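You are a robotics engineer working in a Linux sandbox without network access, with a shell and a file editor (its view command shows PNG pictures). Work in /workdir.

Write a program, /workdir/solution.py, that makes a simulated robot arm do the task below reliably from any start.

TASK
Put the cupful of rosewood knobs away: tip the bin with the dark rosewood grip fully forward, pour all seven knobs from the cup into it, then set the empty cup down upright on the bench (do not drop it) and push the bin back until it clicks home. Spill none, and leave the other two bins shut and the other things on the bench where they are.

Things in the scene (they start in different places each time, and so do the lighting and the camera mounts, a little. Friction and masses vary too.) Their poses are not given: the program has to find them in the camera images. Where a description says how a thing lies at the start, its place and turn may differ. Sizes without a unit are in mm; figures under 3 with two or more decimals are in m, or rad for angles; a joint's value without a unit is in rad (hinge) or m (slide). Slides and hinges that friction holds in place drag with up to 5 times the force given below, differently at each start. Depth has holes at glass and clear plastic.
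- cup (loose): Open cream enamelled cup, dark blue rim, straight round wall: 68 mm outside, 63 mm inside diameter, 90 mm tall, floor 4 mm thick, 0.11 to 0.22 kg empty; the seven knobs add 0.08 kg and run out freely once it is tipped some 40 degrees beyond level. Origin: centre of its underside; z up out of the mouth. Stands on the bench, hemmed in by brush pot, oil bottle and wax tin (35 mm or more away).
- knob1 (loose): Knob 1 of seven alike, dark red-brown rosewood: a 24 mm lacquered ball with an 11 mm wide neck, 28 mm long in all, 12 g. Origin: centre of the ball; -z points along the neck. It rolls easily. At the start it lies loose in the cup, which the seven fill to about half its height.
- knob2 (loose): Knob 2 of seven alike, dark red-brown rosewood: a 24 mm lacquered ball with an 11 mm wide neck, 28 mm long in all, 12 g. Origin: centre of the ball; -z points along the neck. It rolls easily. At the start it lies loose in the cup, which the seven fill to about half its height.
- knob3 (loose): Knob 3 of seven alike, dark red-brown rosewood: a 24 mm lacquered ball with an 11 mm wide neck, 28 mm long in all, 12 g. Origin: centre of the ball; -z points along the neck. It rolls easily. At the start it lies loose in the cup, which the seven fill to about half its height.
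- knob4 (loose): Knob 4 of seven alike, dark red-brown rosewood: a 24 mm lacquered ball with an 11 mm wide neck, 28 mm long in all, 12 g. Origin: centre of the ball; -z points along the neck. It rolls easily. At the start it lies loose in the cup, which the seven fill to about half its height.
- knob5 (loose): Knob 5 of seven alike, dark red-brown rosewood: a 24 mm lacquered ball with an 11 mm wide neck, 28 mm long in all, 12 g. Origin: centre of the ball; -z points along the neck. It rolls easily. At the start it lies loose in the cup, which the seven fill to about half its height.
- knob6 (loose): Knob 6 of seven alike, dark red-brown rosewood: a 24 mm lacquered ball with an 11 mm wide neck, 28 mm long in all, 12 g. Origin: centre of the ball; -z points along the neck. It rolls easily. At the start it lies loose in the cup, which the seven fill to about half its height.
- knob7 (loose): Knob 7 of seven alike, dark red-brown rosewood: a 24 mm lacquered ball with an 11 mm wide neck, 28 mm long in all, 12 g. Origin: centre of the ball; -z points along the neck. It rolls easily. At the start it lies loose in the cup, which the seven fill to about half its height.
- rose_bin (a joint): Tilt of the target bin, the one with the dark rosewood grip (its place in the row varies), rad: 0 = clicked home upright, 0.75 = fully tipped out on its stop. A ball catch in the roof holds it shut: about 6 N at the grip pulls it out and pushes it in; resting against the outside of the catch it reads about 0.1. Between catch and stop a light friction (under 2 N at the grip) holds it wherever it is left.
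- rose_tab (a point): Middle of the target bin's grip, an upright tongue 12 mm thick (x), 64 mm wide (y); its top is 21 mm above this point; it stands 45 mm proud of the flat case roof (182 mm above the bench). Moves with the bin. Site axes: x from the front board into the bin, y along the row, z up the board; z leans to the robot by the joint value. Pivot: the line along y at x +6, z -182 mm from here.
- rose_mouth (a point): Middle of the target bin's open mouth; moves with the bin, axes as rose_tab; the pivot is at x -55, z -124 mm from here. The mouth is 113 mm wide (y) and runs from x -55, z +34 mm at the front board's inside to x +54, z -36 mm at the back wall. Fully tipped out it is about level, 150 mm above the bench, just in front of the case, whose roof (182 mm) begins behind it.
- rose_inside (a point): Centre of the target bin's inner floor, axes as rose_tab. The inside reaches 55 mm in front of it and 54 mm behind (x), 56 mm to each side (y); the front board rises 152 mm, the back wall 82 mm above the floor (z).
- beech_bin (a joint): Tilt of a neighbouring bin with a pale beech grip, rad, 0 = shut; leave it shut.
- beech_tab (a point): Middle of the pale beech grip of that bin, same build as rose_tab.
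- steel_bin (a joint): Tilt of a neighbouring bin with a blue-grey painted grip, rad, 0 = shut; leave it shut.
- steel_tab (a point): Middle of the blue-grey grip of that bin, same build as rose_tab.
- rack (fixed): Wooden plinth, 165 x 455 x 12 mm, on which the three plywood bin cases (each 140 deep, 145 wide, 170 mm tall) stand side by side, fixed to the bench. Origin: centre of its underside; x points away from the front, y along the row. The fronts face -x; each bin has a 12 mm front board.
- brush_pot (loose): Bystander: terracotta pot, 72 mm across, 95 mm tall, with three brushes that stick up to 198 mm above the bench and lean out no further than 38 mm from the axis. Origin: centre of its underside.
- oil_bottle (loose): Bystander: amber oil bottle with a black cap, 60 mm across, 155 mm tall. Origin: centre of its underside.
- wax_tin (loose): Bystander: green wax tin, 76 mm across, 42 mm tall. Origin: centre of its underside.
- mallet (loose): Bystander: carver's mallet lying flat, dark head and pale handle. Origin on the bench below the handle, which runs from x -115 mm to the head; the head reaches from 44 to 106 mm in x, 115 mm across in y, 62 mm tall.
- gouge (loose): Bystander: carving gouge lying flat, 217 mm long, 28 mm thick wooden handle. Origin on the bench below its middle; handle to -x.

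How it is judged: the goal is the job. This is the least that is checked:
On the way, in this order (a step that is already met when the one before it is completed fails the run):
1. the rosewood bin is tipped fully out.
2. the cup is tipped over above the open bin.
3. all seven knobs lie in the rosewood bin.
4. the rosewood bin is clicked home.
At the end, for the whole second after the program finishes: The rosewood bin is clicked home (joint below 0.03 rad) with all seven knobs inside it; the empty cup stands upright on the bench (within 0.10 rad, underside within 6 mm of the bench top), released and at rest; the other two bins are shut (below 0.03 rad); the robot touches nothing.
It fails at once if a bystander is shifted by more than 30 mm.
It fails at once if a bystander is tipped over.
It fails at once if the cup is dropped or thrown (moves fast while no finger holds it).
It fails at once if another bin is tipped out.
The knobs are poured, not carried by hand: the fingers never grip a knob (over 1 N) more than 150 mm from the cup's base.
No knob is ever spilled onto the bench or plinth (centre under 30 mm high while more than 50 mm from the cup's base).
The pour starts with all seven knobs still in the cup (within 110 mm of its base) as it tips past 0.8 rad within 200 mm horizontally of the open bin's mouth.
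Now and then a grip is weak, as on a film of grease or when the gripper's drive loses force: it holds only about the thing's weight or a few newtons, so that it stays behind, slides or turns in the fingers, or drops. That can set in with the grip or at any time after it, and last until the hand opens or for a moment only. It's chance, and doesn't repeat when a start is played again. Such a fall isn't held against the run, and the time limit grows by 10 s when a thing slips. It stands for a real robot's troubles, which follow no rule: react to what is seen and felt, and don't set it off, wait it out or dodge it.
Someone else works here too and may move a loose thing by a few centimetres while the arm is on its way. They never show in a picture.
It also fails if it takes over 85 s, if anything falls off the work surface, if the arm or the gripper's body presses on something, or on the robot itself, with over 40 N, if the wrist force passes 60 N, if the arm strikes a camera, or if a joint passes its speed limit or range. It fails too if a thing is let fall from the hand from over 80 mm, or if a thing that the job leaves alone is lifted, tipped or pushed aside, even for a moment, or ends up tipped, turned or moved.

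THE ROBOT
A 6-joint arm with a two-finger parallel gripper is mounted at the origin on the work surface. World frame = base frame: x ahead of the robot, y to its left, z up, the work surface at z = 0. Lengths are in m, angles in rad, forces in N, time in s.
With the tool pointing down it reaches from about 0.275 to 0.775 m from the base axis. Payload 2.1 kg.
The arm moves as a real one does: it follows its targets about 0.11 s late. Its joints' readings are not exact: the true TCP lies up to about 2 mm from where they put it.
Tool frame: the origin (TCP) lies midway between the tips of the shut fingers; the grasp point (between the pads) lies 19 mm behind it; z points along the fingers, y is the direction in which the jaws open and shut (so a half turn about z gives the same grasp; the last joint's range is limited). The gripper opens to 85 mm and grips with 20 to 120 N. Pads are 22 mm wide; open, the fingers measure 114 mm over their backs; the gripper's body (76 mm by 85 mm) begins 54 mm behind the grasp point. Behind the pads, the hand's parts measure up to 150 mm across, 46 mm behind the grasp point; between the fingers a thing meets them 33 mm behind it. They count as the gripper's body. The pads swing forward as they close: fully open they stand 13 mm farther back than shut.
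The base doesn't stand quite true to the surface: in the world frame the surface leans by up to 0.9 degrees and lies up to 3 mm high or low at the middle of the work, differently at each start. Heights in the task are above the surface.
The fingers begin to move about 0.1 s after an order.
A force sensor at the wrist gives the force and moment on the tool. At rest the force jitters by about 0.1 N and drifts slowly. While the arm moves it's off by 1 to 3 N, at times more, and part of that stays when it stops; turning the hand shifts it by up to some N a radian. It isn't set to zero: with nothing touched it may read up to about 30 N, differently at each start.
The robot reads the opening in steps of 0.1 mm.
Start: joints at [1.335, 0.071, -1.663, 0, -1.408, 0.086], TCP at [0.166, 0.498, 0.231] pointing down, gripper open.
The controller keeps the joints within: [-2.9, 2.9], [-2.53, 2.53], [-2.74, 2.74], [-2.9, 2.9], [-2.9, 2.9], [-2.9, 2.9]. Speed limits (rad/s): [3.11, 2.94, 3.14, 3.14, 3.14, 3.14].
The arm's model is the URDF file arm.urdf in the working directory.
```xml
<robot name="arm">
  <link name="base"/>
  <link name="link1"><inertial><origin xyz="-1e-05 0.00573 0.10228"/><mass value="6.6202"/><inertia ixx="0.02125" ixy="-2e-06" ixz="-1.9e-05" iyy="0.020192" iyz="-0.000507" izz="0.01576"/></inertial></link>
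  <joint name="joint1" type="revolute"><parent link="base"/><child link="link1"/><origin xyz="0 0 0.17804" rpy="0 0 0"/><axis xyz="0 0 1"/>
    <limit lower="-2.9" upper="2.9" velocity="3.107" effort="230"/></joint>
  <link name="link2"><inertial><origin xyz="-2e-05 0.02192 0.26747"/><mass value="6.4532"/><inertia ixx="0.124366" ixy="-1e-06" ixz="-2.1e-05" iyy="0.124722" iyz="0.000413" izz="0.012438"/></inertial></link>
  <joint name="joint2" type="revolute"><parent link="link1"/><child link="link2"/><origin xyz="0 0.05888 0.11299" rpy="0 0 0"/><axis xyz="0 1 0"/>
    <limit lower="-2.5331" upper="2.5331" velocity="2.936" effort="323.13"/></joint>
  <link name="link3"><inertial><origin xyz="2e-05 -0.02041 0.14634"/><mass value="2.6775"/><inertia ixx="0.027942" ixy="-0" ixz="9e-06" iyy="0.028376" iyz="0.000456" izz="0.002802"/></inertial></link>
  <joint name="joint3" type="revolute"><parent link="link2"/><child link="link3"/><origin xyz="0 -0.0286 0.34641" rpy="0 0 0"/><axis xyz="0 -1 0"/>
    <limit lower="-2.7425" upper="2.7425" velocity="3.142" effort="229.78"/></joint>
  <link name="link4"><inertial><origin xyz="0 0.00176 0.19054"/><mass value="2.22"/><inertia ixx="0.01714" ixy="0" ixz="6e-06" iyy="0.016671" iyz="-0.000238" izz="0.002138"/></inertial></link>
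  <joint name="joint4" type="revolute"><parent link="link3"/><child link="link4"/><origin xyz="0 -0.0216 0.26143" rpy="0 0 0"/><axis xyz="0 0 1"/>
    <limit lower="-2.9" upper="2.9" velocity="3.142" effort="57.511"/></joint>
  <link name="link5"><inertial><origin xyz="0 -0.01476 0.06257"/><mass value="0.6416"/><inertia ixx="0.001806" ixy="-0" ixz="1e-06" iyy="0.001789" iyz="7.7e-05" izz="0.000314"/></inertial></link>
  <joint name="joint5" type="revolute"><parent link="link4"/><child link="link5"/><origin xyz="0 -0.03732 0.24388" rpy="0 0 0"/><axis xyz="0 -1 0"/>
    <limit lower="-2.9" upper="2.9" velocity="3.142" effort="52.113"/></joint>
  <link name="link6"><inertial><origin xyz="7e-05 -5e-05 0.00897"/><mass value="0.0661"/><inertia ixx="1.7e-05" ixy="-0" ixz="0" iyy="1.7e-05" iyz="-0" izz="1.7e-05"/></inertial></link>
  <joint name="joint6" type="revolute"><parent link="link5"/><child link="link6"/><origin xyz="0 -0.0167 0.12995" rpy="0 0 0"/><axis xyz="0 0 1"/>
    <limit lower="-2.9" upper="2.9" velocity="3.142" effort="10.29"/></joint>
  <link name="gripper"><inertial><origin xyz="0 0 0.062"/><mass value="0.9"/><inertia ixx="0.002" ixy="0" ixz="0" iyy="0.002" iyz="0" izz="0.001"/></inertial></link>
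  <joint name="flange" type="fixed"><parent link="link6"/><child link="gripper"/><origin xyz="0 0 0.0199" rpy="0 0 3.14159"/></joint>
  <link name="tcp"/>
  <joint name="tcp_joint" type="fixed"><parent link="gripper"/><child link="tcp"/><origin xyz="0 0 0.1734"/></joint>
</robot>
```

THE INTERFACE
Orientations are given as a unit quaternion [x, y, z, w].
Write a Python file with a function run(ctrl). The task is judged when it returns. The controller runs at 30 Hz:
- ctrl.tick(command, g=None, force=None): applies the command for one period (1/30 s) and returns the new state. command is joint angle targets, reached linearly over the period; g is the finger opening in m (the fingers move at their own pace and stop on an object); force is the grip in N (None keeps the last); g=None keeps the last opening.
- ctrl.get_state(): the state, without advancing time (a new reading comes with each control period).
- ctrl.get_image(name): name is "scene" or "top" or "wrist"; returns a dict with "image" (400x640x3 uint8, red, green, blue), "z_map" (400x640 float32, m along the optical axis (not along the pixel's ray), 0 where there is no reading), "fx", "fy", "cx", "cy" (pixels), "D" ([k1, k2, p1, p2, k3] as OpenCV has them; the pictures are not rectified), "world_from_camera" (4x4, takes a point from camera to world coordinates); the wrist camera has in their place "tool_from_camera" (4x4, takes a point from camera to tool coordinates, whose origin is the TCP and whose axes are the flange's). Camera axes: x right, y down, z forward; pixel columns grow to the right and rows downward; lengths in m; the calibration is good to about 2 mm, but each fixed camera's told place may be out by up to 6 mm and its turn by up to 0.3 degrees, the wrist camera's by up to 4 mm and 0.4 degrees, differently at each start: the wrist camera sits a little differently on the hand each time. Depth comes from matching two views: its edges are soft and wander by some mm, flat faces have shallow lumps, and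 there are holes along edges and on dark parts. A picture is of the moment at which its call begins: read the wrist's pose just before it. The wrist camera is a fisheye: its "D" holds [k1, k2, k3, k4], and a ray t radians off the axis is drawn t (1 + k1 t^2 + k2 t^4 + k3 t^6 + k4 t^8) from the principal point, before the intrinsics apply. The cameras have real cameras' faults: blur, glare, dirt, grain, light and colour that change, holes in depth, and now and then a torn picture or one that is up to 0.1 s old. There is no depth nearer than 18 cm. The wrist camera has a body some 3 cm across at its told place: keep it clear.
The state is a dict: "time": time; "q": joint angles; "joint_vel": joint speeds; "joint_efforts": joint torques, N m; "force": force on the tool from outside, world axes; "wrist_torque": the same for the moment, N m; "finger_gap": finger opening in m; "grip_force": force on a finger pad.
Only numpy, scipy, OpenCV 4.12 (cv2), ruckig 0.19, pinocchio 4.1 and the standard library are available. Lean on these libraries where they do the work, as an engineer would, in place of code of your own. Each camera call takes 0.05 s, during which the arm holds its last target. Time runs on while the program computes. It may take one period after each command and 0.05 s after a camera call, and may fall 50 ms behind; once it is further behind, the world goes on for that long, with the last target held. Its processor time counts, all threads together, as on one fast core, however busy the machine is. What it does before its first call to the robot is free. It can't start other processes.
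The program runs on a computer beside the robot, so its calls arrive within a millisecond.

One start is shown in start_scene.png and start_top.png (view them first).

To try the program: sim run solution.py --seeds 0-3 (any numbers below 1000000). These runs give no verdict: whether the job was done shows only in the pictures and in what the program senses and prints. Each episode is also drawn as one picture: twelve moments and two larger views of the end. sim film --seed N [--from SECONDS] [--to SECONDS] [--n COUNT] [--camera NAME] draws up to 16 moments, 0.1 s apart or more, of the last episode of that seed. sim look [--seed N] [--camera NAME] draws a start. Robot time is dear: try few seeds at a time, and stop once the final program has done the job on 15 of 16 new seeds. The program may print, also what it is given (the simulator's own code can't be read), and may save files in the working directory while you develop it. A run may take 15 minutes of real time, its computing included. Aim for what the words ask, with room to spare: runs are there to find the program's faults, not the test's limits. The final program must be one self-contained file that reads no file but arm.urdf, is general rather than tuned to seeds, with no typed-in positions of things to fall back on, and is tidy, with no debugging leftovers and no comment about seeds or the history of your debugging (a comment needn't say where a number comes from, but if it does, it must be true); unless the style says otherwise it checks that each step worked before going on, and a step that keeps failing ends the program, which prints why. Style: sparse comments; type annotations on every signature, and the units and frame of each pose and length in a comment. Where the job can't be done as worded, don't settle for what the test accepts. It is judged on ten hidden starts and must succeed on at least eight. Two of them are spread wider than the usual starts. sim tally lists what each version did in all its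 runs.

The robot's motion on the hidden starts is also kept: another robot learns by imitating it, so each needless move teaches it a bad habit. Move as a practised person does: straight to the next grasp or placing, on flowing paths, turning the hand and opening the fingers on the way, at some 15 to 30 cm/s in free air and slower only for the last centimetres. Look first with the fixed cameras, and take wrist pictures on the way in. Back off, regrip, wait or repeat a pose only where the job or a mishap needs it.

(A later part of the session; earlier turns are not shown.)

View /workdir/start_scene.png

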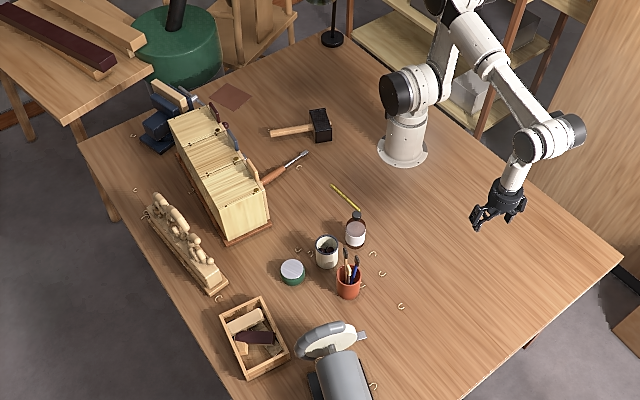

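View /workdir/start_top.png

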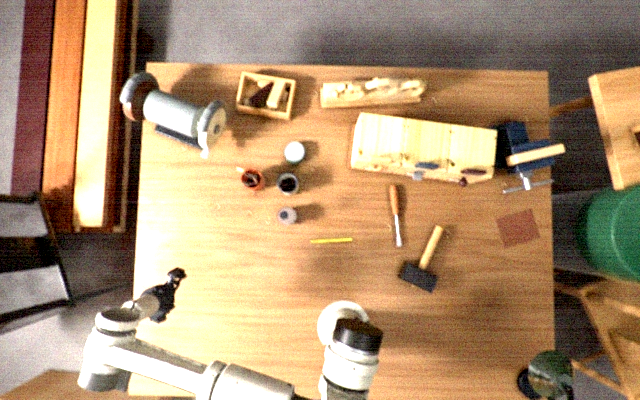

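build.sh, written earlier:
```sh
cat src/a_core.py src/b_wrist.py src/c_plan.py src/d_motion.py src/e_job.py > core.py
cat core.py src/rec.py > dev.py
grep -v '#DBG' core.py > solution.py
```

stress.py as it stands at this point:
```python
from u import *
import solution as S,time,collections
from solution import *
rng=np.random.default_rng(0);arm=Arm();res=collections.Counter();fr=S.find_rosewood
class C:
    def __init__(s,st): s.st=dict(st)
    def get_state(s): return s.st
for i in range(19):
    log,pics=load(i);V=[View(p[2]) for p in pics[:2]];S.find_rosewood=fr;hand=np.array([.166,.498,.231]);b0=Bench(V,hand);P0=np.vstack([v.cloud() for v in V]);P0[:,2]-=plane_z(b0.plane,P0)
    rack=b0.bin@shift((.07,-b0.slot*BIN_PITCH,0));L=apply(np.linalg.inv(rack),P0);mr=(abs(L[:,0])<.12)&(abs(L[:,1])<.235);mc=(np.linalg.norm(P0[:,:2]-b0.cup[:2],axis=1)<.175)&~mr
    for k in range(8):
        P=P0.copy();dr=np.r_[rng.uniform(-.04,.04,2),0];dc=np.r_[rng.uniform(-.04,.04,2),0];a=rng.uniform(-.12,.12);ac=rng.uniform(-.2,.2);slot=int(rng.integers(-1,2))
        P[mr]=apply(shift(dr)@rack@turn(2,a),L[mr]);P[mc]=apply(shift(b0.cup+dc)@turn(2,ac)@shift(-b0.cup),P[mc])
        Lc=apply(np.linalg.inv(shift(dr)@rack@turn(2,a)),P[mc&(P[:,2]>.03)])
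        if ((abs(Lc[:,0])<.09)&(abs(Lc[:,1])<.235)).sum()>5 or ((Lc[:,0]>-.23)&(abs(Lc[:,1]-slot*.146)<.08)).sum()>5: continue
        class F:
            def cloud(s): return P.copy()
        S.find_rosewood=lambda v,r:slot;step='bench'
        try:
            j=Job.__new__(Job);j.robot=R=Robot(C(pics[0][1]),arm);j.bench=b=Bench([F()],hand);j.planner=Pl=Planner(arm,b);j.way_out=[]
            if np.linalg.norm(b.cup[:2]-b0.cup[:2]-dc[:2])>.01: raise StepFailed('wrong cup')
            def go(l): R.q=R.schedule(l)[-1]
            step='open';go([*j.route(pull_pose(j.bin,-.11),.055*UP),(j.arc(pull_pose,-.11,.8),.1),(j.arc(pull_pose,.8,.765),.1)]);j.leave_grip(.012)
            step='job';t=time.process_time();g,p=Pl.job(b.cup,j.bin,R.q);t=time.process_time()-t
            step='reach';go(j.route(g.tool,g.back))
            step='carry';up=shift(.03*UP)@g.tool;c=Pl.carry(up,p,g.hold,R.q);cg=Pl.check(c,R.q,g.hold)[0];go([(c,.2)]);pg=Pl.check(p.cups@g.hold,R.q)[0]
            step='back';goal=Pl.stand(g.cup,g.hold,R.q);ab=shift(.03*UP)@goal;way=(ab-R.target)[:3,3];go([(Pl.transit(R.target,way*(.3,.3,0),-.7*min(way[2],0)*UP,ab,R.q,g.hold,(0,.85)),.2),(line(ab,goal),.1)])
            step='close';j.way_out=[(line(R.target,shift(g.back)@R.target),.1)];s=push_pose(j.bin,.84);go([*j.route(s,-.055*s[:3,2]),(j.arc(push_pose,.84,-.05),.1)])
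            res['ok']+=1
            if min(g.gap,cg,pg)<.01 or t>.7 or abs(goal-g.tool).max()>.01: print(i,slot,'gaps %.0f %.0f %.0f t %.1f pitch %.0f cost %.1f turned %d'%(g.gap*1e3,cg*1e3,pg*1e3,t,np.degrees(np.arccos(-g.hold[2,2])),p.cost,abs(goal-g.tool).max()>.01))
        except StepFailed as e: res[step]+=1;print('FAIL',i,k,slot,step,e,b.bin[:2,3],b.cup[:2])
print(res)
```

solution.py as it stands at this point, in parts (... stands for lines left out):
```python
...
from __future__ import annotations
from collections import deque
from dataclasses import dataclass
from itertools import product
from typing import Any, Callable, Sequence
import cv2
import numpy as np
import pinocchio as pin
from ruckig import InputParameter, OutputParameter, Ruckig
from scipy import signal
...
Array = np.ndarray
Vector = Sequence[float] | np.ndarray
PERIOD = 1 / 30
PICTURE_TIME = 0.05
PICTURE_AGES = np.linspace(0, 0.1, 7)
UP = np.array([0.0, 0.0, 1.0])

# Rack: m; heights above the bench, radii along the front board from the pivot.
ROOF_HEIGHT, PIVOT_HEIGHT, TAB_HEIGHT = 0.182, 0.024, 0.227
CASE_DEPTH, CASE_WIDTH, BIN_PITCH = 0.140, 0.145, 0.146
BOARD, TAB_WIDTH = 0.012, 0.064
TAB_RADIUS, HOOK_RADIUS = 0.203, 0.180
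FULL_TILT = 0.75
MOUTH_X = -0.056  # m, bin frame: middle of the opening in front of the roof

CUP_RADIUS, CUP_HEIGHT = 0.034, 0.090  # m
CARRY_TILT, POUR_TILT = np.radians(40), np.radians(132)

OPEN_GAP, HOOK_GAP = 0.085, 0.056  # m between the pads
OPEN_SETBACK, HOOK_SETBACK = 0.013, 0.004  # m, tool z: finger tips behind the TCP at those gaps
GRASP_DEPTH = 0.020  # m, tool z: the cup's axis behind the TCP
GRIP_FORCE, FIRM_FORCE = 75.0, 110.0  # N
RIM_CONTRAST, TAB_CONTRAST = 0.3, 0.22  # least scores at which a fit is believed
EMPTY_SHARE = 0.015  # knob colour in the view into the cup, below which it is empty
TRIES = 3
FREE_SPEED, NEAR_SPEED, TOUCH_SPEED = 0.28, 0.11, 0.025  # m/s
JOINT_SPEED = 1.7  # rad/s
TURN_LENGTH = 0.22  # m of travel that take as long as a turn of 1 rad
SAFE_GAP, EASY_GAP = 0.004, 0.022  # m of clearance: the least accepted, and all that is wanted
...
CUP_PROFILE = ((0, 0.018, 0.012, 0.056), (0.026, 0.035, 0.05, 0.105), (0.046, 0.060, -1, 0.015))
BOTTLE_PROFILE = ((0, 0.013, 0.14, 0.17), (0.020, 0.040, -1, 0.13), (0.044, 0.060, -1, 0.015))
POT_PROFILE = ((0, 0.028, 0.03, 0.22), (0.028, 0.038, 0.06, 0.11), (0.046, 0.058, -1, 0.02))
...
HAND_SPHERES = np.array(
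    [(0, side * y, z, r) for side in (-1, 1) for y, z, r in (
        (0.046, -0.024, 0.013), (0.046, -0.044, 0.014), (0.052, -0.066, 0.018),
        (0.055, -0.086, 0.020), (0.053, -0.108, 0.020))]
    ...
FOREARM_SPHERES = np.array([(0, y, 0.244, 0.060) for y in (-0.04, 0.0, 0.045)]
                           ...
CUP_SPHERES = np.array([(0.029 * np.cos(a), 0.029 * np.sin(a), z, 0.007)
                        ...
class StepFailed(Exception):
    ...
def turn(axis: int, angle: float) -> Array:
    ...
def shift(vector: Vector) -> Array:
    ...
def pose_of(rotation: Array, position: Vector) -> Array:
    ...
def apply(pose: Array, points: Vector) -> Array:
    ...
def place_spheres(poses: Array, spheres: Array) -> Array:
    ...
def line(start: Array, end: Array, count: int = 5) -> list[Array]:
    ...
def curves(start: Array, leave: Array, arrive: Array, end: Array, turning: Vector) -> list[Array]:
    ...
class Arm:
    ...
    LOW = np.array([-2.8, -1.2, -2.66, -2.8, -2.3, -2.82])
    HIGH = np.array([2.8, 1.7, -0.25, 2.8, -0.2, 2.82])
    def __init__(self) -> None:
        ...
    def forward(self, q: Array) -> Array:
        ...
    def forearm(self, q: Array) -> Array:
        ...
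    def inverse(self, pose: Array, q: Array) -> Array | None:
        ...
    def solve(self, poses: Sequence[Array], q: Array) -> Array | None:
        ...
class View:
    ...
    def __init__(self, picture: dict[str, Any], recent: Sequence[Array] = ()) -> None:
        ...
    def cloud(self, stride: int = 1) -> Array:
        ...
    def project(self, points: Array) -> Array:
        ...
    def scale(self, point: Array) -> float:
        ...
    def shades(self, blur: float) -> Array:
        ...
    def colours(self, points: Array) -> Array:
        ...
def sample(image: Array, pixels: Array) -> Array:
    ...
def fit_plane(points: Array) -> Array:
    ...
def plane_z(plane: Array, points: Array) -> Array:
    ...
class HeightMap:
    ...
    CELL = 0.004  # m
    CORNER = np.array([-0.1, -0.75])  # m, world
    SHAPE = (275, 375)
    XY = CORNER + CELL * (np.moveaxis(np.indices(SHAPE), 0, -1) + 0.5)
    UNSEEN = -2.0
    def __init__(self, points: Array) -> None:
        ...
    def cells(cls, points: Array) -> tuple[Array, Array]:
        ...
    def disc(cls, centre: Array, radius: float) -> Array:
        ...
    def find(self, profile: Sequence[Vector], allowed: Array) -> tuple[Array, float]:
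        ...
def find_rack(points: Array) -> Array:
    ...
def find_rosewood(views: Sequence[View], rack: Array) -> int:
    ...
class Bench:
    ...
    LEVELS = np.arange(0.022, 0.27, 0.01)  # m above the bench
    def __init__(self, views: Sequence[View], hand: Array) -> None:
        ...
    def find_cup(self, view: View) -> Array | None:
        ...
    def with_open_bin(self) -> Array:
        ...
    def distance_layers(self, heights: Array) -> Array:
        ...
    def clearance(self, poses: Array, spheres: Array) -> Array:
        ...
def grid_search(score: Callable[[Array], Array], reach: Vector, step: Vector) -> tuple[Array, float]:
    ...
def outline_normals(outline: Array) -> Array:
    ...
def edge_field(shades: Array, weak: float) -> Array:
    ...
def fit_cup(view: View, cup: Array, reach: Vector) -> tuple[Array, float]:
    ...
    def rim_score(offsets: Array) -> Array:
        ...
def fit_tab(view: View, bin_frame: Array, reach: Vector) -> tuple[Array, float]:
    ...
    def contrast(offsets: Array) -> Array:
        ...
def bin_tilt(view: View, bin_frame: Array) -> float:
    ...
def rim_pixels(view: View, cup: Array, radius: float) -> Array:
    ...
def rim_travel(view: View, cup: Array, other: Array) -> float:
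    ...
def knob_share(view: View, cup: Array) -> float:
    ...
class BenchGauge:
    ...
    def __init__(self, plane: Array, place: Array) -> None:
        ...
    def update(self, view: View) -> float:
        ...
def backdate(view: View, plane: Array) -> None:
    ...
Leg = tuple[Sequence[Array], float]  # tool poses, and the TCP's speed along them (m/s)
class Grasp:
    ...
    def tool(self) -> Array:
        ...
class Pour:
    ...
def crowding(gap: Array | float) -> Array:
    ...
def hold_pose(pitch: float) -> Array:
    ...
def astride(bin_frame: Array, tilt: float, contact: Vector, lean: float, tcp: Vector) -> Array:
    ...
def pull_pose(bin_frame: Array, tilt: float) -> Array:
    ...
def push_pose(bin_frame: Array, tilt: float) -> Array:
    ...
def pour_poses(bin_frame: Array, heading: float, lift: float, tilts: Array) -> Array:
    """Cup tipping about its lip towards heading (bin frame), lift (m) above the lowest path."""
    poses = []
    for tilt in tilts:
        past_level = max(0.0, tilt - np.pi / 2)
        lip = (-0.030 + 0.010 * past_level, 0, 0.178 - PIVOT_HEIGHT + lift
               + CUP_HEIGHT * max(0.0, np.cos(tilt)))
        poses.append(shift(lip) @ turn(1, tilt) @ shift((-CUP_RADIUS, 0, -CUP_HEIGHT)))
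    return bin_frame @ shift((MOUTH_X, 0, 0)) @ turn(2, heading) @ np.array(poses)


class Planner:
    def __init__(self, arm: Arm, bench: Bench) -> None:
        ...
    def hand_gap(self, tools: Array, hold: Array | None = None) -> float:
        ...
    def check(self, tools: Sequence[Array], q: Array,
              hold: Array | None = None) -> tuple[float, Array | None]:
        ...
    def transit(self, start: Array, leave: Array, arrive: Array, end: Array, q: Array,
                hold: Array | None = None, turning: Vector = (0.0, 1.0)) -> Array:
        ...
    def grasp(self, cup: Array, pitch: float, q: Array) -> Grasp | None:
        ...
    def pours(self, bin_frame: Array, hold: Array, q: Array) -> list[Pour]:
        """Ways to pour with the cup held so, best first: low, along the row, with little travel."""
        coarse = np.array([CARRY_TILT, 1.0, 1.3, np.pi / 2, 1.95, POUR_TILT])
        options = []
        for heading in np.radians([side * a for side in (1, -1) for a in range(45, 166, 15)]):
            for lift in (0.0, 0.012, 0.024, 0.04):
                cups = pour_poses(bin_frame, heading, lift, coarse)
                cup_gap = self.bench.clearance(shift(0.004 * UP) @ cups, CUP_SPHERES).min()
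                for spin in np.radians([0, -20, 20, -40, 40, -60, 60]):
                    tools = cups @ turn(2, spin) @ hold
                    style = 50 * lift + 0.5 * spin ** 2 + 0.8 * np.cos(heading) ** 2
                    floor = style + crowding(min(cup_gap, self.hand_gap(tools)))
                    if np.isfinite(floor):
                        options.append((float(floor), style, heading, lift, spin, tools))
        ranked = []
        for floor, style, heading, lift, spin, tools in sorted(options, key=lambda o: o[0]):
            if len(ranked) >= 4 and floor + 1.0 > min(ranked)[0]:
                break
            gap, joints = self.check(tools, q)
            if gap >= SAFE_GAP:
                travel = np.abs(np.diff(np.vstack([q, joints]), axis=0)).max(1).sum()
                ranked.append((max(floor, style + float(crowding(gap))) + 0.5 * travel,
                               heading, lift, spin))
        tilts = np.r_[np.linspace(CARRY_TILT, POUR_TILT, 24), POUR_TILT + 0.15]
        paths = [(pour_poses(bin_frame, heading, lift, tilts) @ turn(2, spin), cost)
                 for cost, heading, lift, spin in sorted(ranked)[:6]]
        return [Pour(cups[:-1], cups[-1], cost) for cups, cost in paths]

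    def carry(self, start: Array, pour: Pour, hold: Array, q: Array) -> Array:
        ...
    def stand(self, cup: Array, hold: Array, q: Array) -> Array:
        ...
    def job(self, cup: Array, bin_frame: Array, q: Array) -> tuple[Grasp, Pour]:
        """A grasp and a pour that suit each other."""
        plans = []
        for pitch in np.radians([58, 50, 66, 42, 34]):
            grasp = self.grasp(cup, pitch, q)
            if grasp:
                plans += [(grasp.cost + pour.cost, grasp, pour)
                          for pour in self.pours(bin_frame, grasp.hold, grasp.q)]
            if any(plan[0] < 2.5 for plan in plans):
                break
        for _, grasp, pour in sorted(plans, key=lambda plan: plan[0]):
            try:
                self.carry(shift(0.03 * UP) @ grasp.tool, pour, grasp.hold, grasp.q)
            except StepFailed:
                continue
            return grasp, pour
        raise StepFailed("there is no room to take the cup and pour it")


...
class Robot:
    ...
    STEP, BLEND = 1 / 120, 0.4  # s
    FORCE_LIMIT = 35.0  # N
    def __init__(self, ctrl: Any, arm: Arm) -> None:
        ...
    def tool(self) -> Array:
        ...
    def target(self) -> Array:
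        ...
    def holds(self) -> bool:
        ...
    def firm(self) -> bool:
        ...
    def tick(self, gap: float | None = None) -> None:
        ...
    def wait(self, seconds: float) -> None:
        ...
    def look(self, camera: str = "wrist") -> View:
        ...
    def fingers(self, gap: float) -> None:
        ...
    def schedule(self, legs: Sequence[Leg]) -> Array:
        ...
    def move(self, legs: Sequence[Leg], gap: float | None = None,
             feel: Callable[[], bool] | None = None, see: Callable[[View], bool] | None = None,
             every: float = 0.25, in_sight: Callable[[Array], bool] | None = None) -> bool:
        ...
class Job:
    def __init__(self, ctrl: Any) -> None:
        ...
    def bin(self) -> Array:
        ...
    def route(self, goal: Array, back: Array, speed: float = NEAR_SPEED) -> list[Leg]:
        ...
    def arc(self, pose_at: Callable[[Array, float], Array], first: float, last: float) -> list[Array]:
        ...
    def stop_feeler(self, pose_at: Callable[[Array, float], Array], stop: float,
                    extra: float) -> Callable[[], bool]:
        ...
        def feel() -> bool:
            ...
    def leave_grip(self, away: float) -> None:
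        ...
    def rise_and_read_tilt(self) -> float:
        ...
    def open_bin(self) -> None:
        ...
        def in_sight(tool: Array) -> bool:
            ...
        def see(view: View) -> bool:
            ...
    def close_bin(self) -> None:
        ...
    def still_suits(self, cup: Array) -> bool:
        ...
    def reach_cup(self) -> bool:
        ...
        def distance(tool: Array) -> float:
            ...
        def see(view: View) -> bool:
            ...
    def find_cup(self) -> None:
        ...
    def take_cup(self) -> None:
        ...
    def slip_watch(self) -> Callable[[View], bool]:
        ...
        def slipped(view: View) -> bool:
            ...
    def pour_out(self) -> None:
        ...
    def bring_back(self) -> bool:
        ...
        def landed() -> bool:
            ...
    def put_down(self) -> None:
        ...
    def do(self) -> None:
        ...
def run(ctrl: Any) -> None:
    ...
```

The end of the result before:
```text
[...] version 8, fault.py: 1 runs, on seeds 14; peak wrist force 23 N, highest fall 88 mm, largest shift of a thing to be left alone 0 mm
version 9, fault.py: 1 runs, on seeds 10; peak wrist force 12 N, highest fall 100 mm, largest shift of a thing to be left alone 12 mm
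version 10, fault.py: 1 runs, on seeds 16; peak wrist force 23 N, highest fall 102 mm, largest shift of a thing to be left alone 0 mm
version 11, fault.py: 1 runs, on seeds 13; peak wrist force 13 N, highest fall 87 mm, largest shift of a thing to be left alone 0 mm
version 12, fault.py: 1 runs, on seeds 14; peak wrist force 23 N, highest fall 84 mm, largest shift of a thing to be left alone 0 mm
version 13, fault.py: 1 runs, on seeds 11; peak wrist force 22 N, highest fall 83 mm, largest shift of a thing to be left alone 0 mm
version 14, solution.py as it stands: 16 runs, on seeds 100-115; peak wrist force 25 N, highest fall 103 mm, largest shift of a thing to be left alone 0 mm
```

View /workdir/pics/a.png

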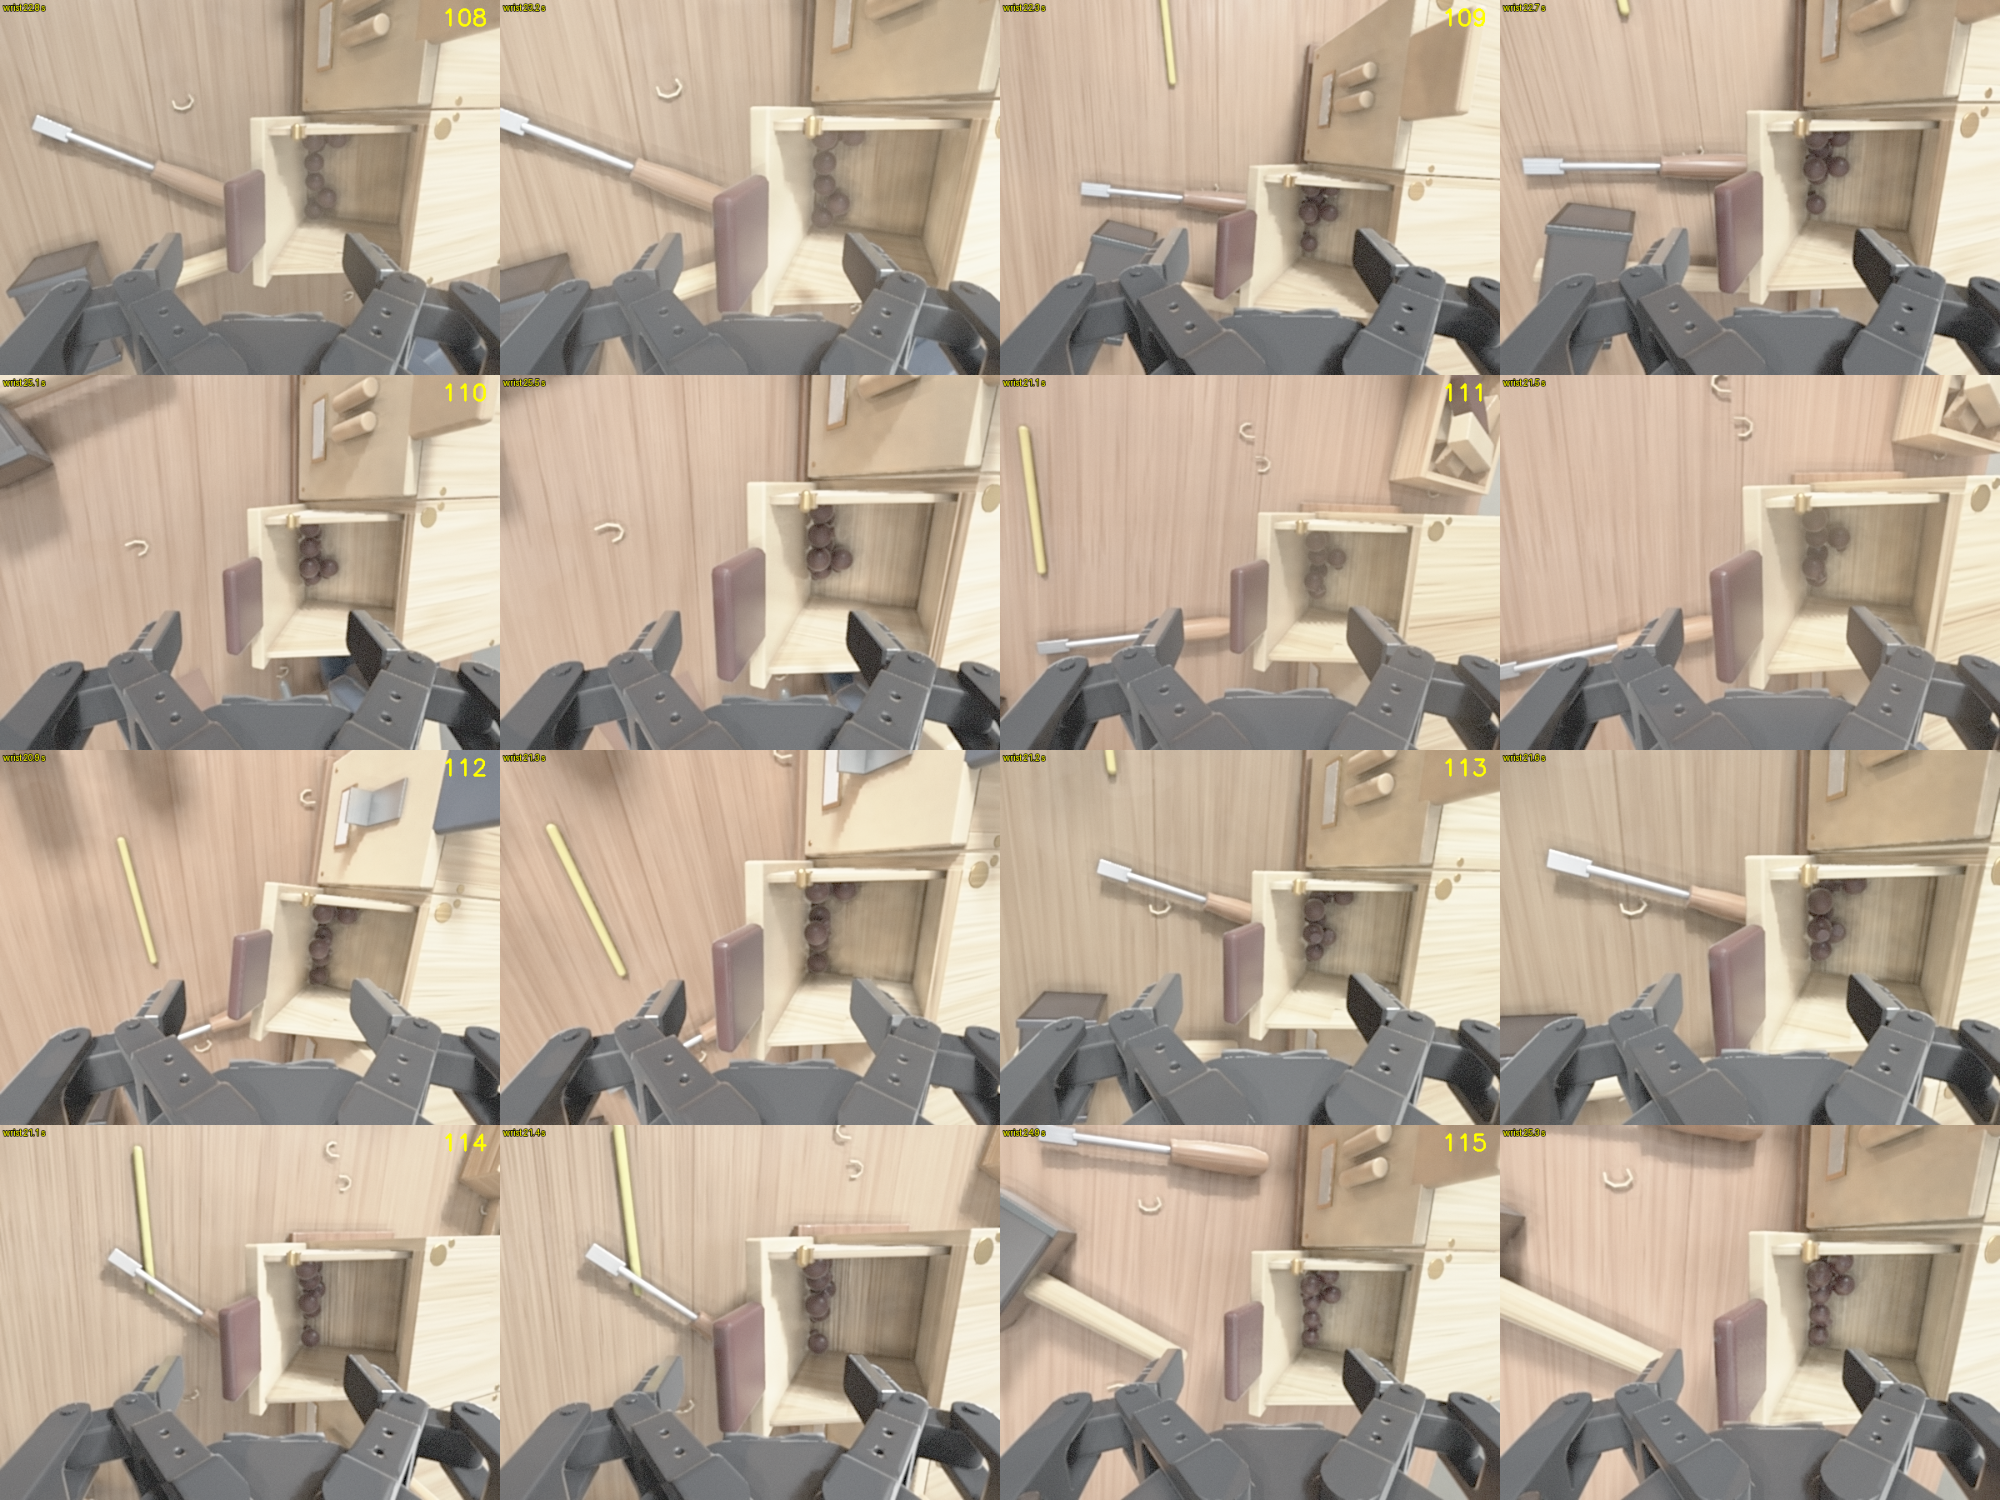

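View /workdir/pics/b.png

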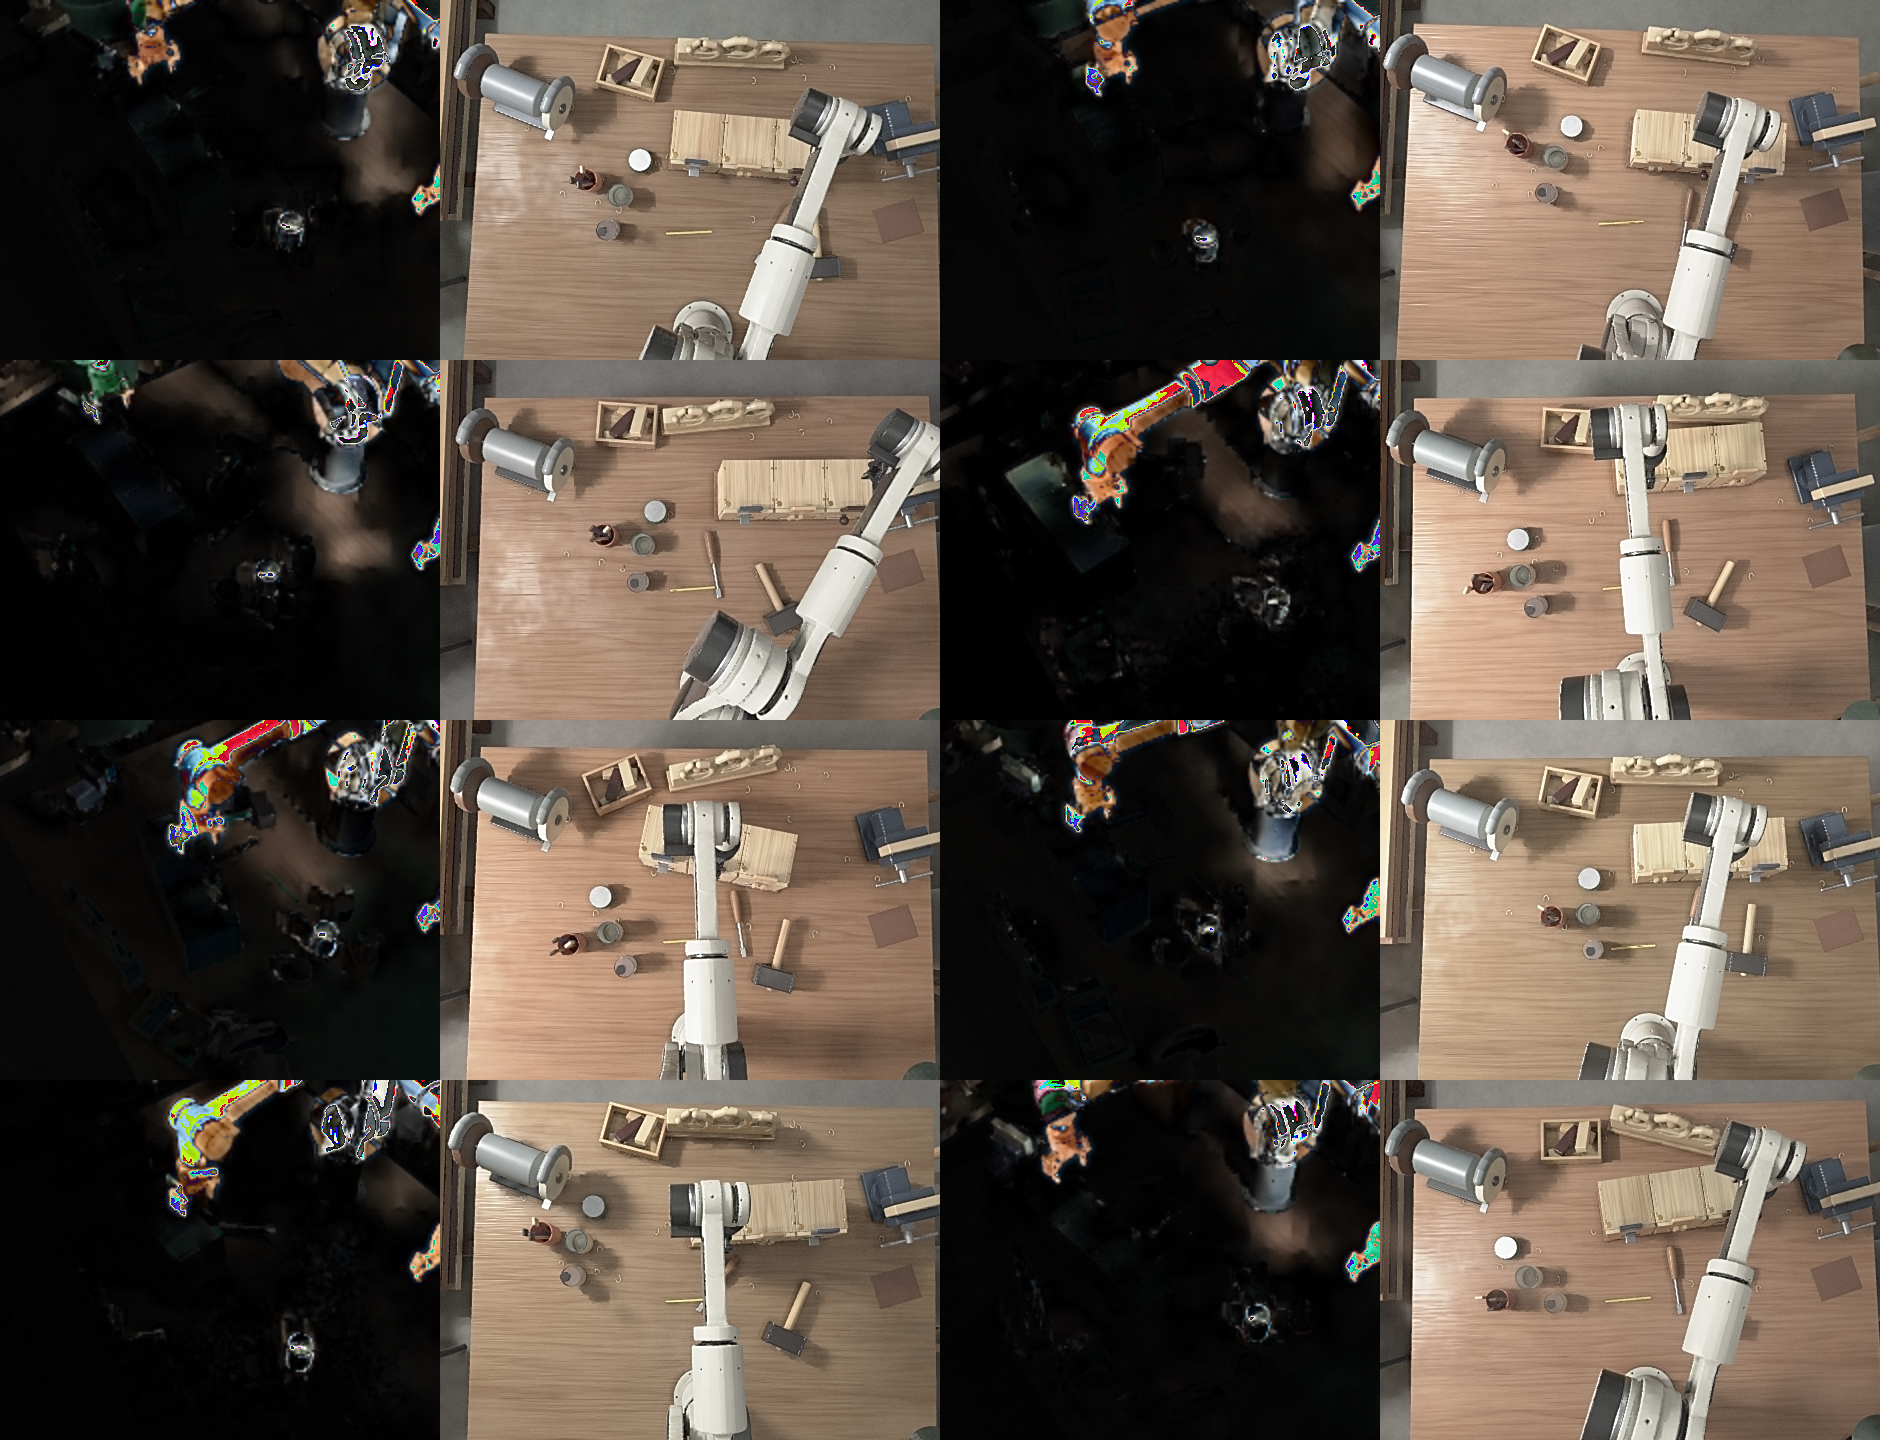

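```bash
cd /workdir; sim tally | head -7; cp solution.py v14.py; python3 - <<'E'
s=open('src/a_core.py').read()
s=s.replace("MOUTH_X = -0.056  # m, bin frame: middle of the opening in front of the roof","LANDING_X = -0.077  # m, bin frame: the knobs land high on the tipped front board and roll down it\nLIP_HEIGHT = 0.175  # m: the cup's lip while it pours")
open('src/a_core.py','w').write(s)
s=open('src/c_plan.py').read()
s=s.replace("0.178 - PIVOT_HEIGHT","LIP_HEIGHT - PIVOT_HEIGHT")
s=s.replace("    return bin_frame @ shift((MOUTH_X, 0, 0)) @ turn","    centre = (LANDING_X - 0.012 * np.cos(heading), 0, 0)  # m, bin frame\n    return bin_frame @ shift(centre) @ turn")
s=s.replace("for lift in (0.0, 0.012, 0.024, 0.04):","for lift, fall_cost in ((0.0, 0.0), (0.008, 0.6), (0.02, 5.0), (0.04, 8.0)):").replace("style = 50 * lift +","style = fall_cost +")
s=s.replace("[58, 50, 66, 42, 34]","[58, 66, 50, 54, 62, 46, 42, 34]")
open('src/c_plan.py','w').write(s)
s=open('stress.py').read()
s=s.replace("res['ok']+=1","lift=round((apply(p.cups[-1],(0,0,.09))[2]-.034*np.sin(POUR_TILT)-j.bin[2,3]+.024-LIP_HEIGHT)*1e3);res['ok',lift]+=1;cc=np.linalg.inv(j.bin)@p.cups[-1];res['h',round(np.degrees(np.arctan2(cc[1,2],cc[0,2])))]+=1").replace("if min(g.gap,cg,pg)<.01","if lift>8 or min(g.gap,cg,pg)<.01").replace("print(i,slot,'gaps","print(i,slot,lift,'gaps")
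open('stress.py','w').write(s)
E
sh build.sh; OPENBLAS_NUM_THREADS=1 python3 stress.py
```

```text
versions 1-2: 9 runs
version 3, dev.py: 1 runs, on seeds 4; peak wrist force 24 N, highest fall 81 mm, largest shift of a thing to be left alone 0 mm
version 4, dev.py: 3 runs, on seeds 0-2; peak wrist force 24 N, highest fall 101 mm, largest shift of a thing to be left alone 0 mm
version 5, dev.py: 5 runs, on seeds 0,3,5-7; peak wrist force 25 N, highest fall 98 mm, largest shift of a thing to be left alone 0 mm
version 6, dev.py: 6 runs, on seeds 8-13; peak wrist force 24 N, highest fall 105 mm, largest shift of a thing to be left alone 0 mm
version 7, dev.py: 6 runs, on seeds 11,14-18; peak wrist force 27 N, highest fall 113 mm, largest shift of a thing to be left alone 0 mm
version 8, fault.py: 1 runs, on seeds 14; peak wrist force 23 N, highest fall 88 mm, largest shift of a thing to be left alone 0 mm
2 1 40 gaps 20 27 15 t 0.4 pitch 46 cost 10.6 turned 0
3 0 0 gaps 6 4 23 t 0.4 pitch 58 cost 1.3 turned 0
3 0 40 gaps 6 7 6 t 0.1 pitch 34 cost 14.0 turned 0
4 1 0 gaps 12 9 19 t 0.4 pitch 50 cost 1.3 turned 0
5 0 8 gaps 6 26 15 t 0.3 pitch 54 cost 2.6 turned 0
5 1 20 gaps 14 23 13 t 0.2 pitch 46 cost 8.1 turned 0
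5 0 0 gaps 8 13 18 t 0.3 pitch 50 cost 3.3 turned 0
5 1 40 gaps 11 11 6 t 0.1 pitch 34 cost 13.6 turned 0
Counter({('h', 90): 142, ('ok', 0): 133, ('ok', 8): 14, ('h', 75): 3, ('ok', 40): 3, ('h', 105): 2, ('h', 150): 1, ('h', 120): 1, ('ok', 20): 1, ('h', -90): 1, ('h', 135): 1})
```

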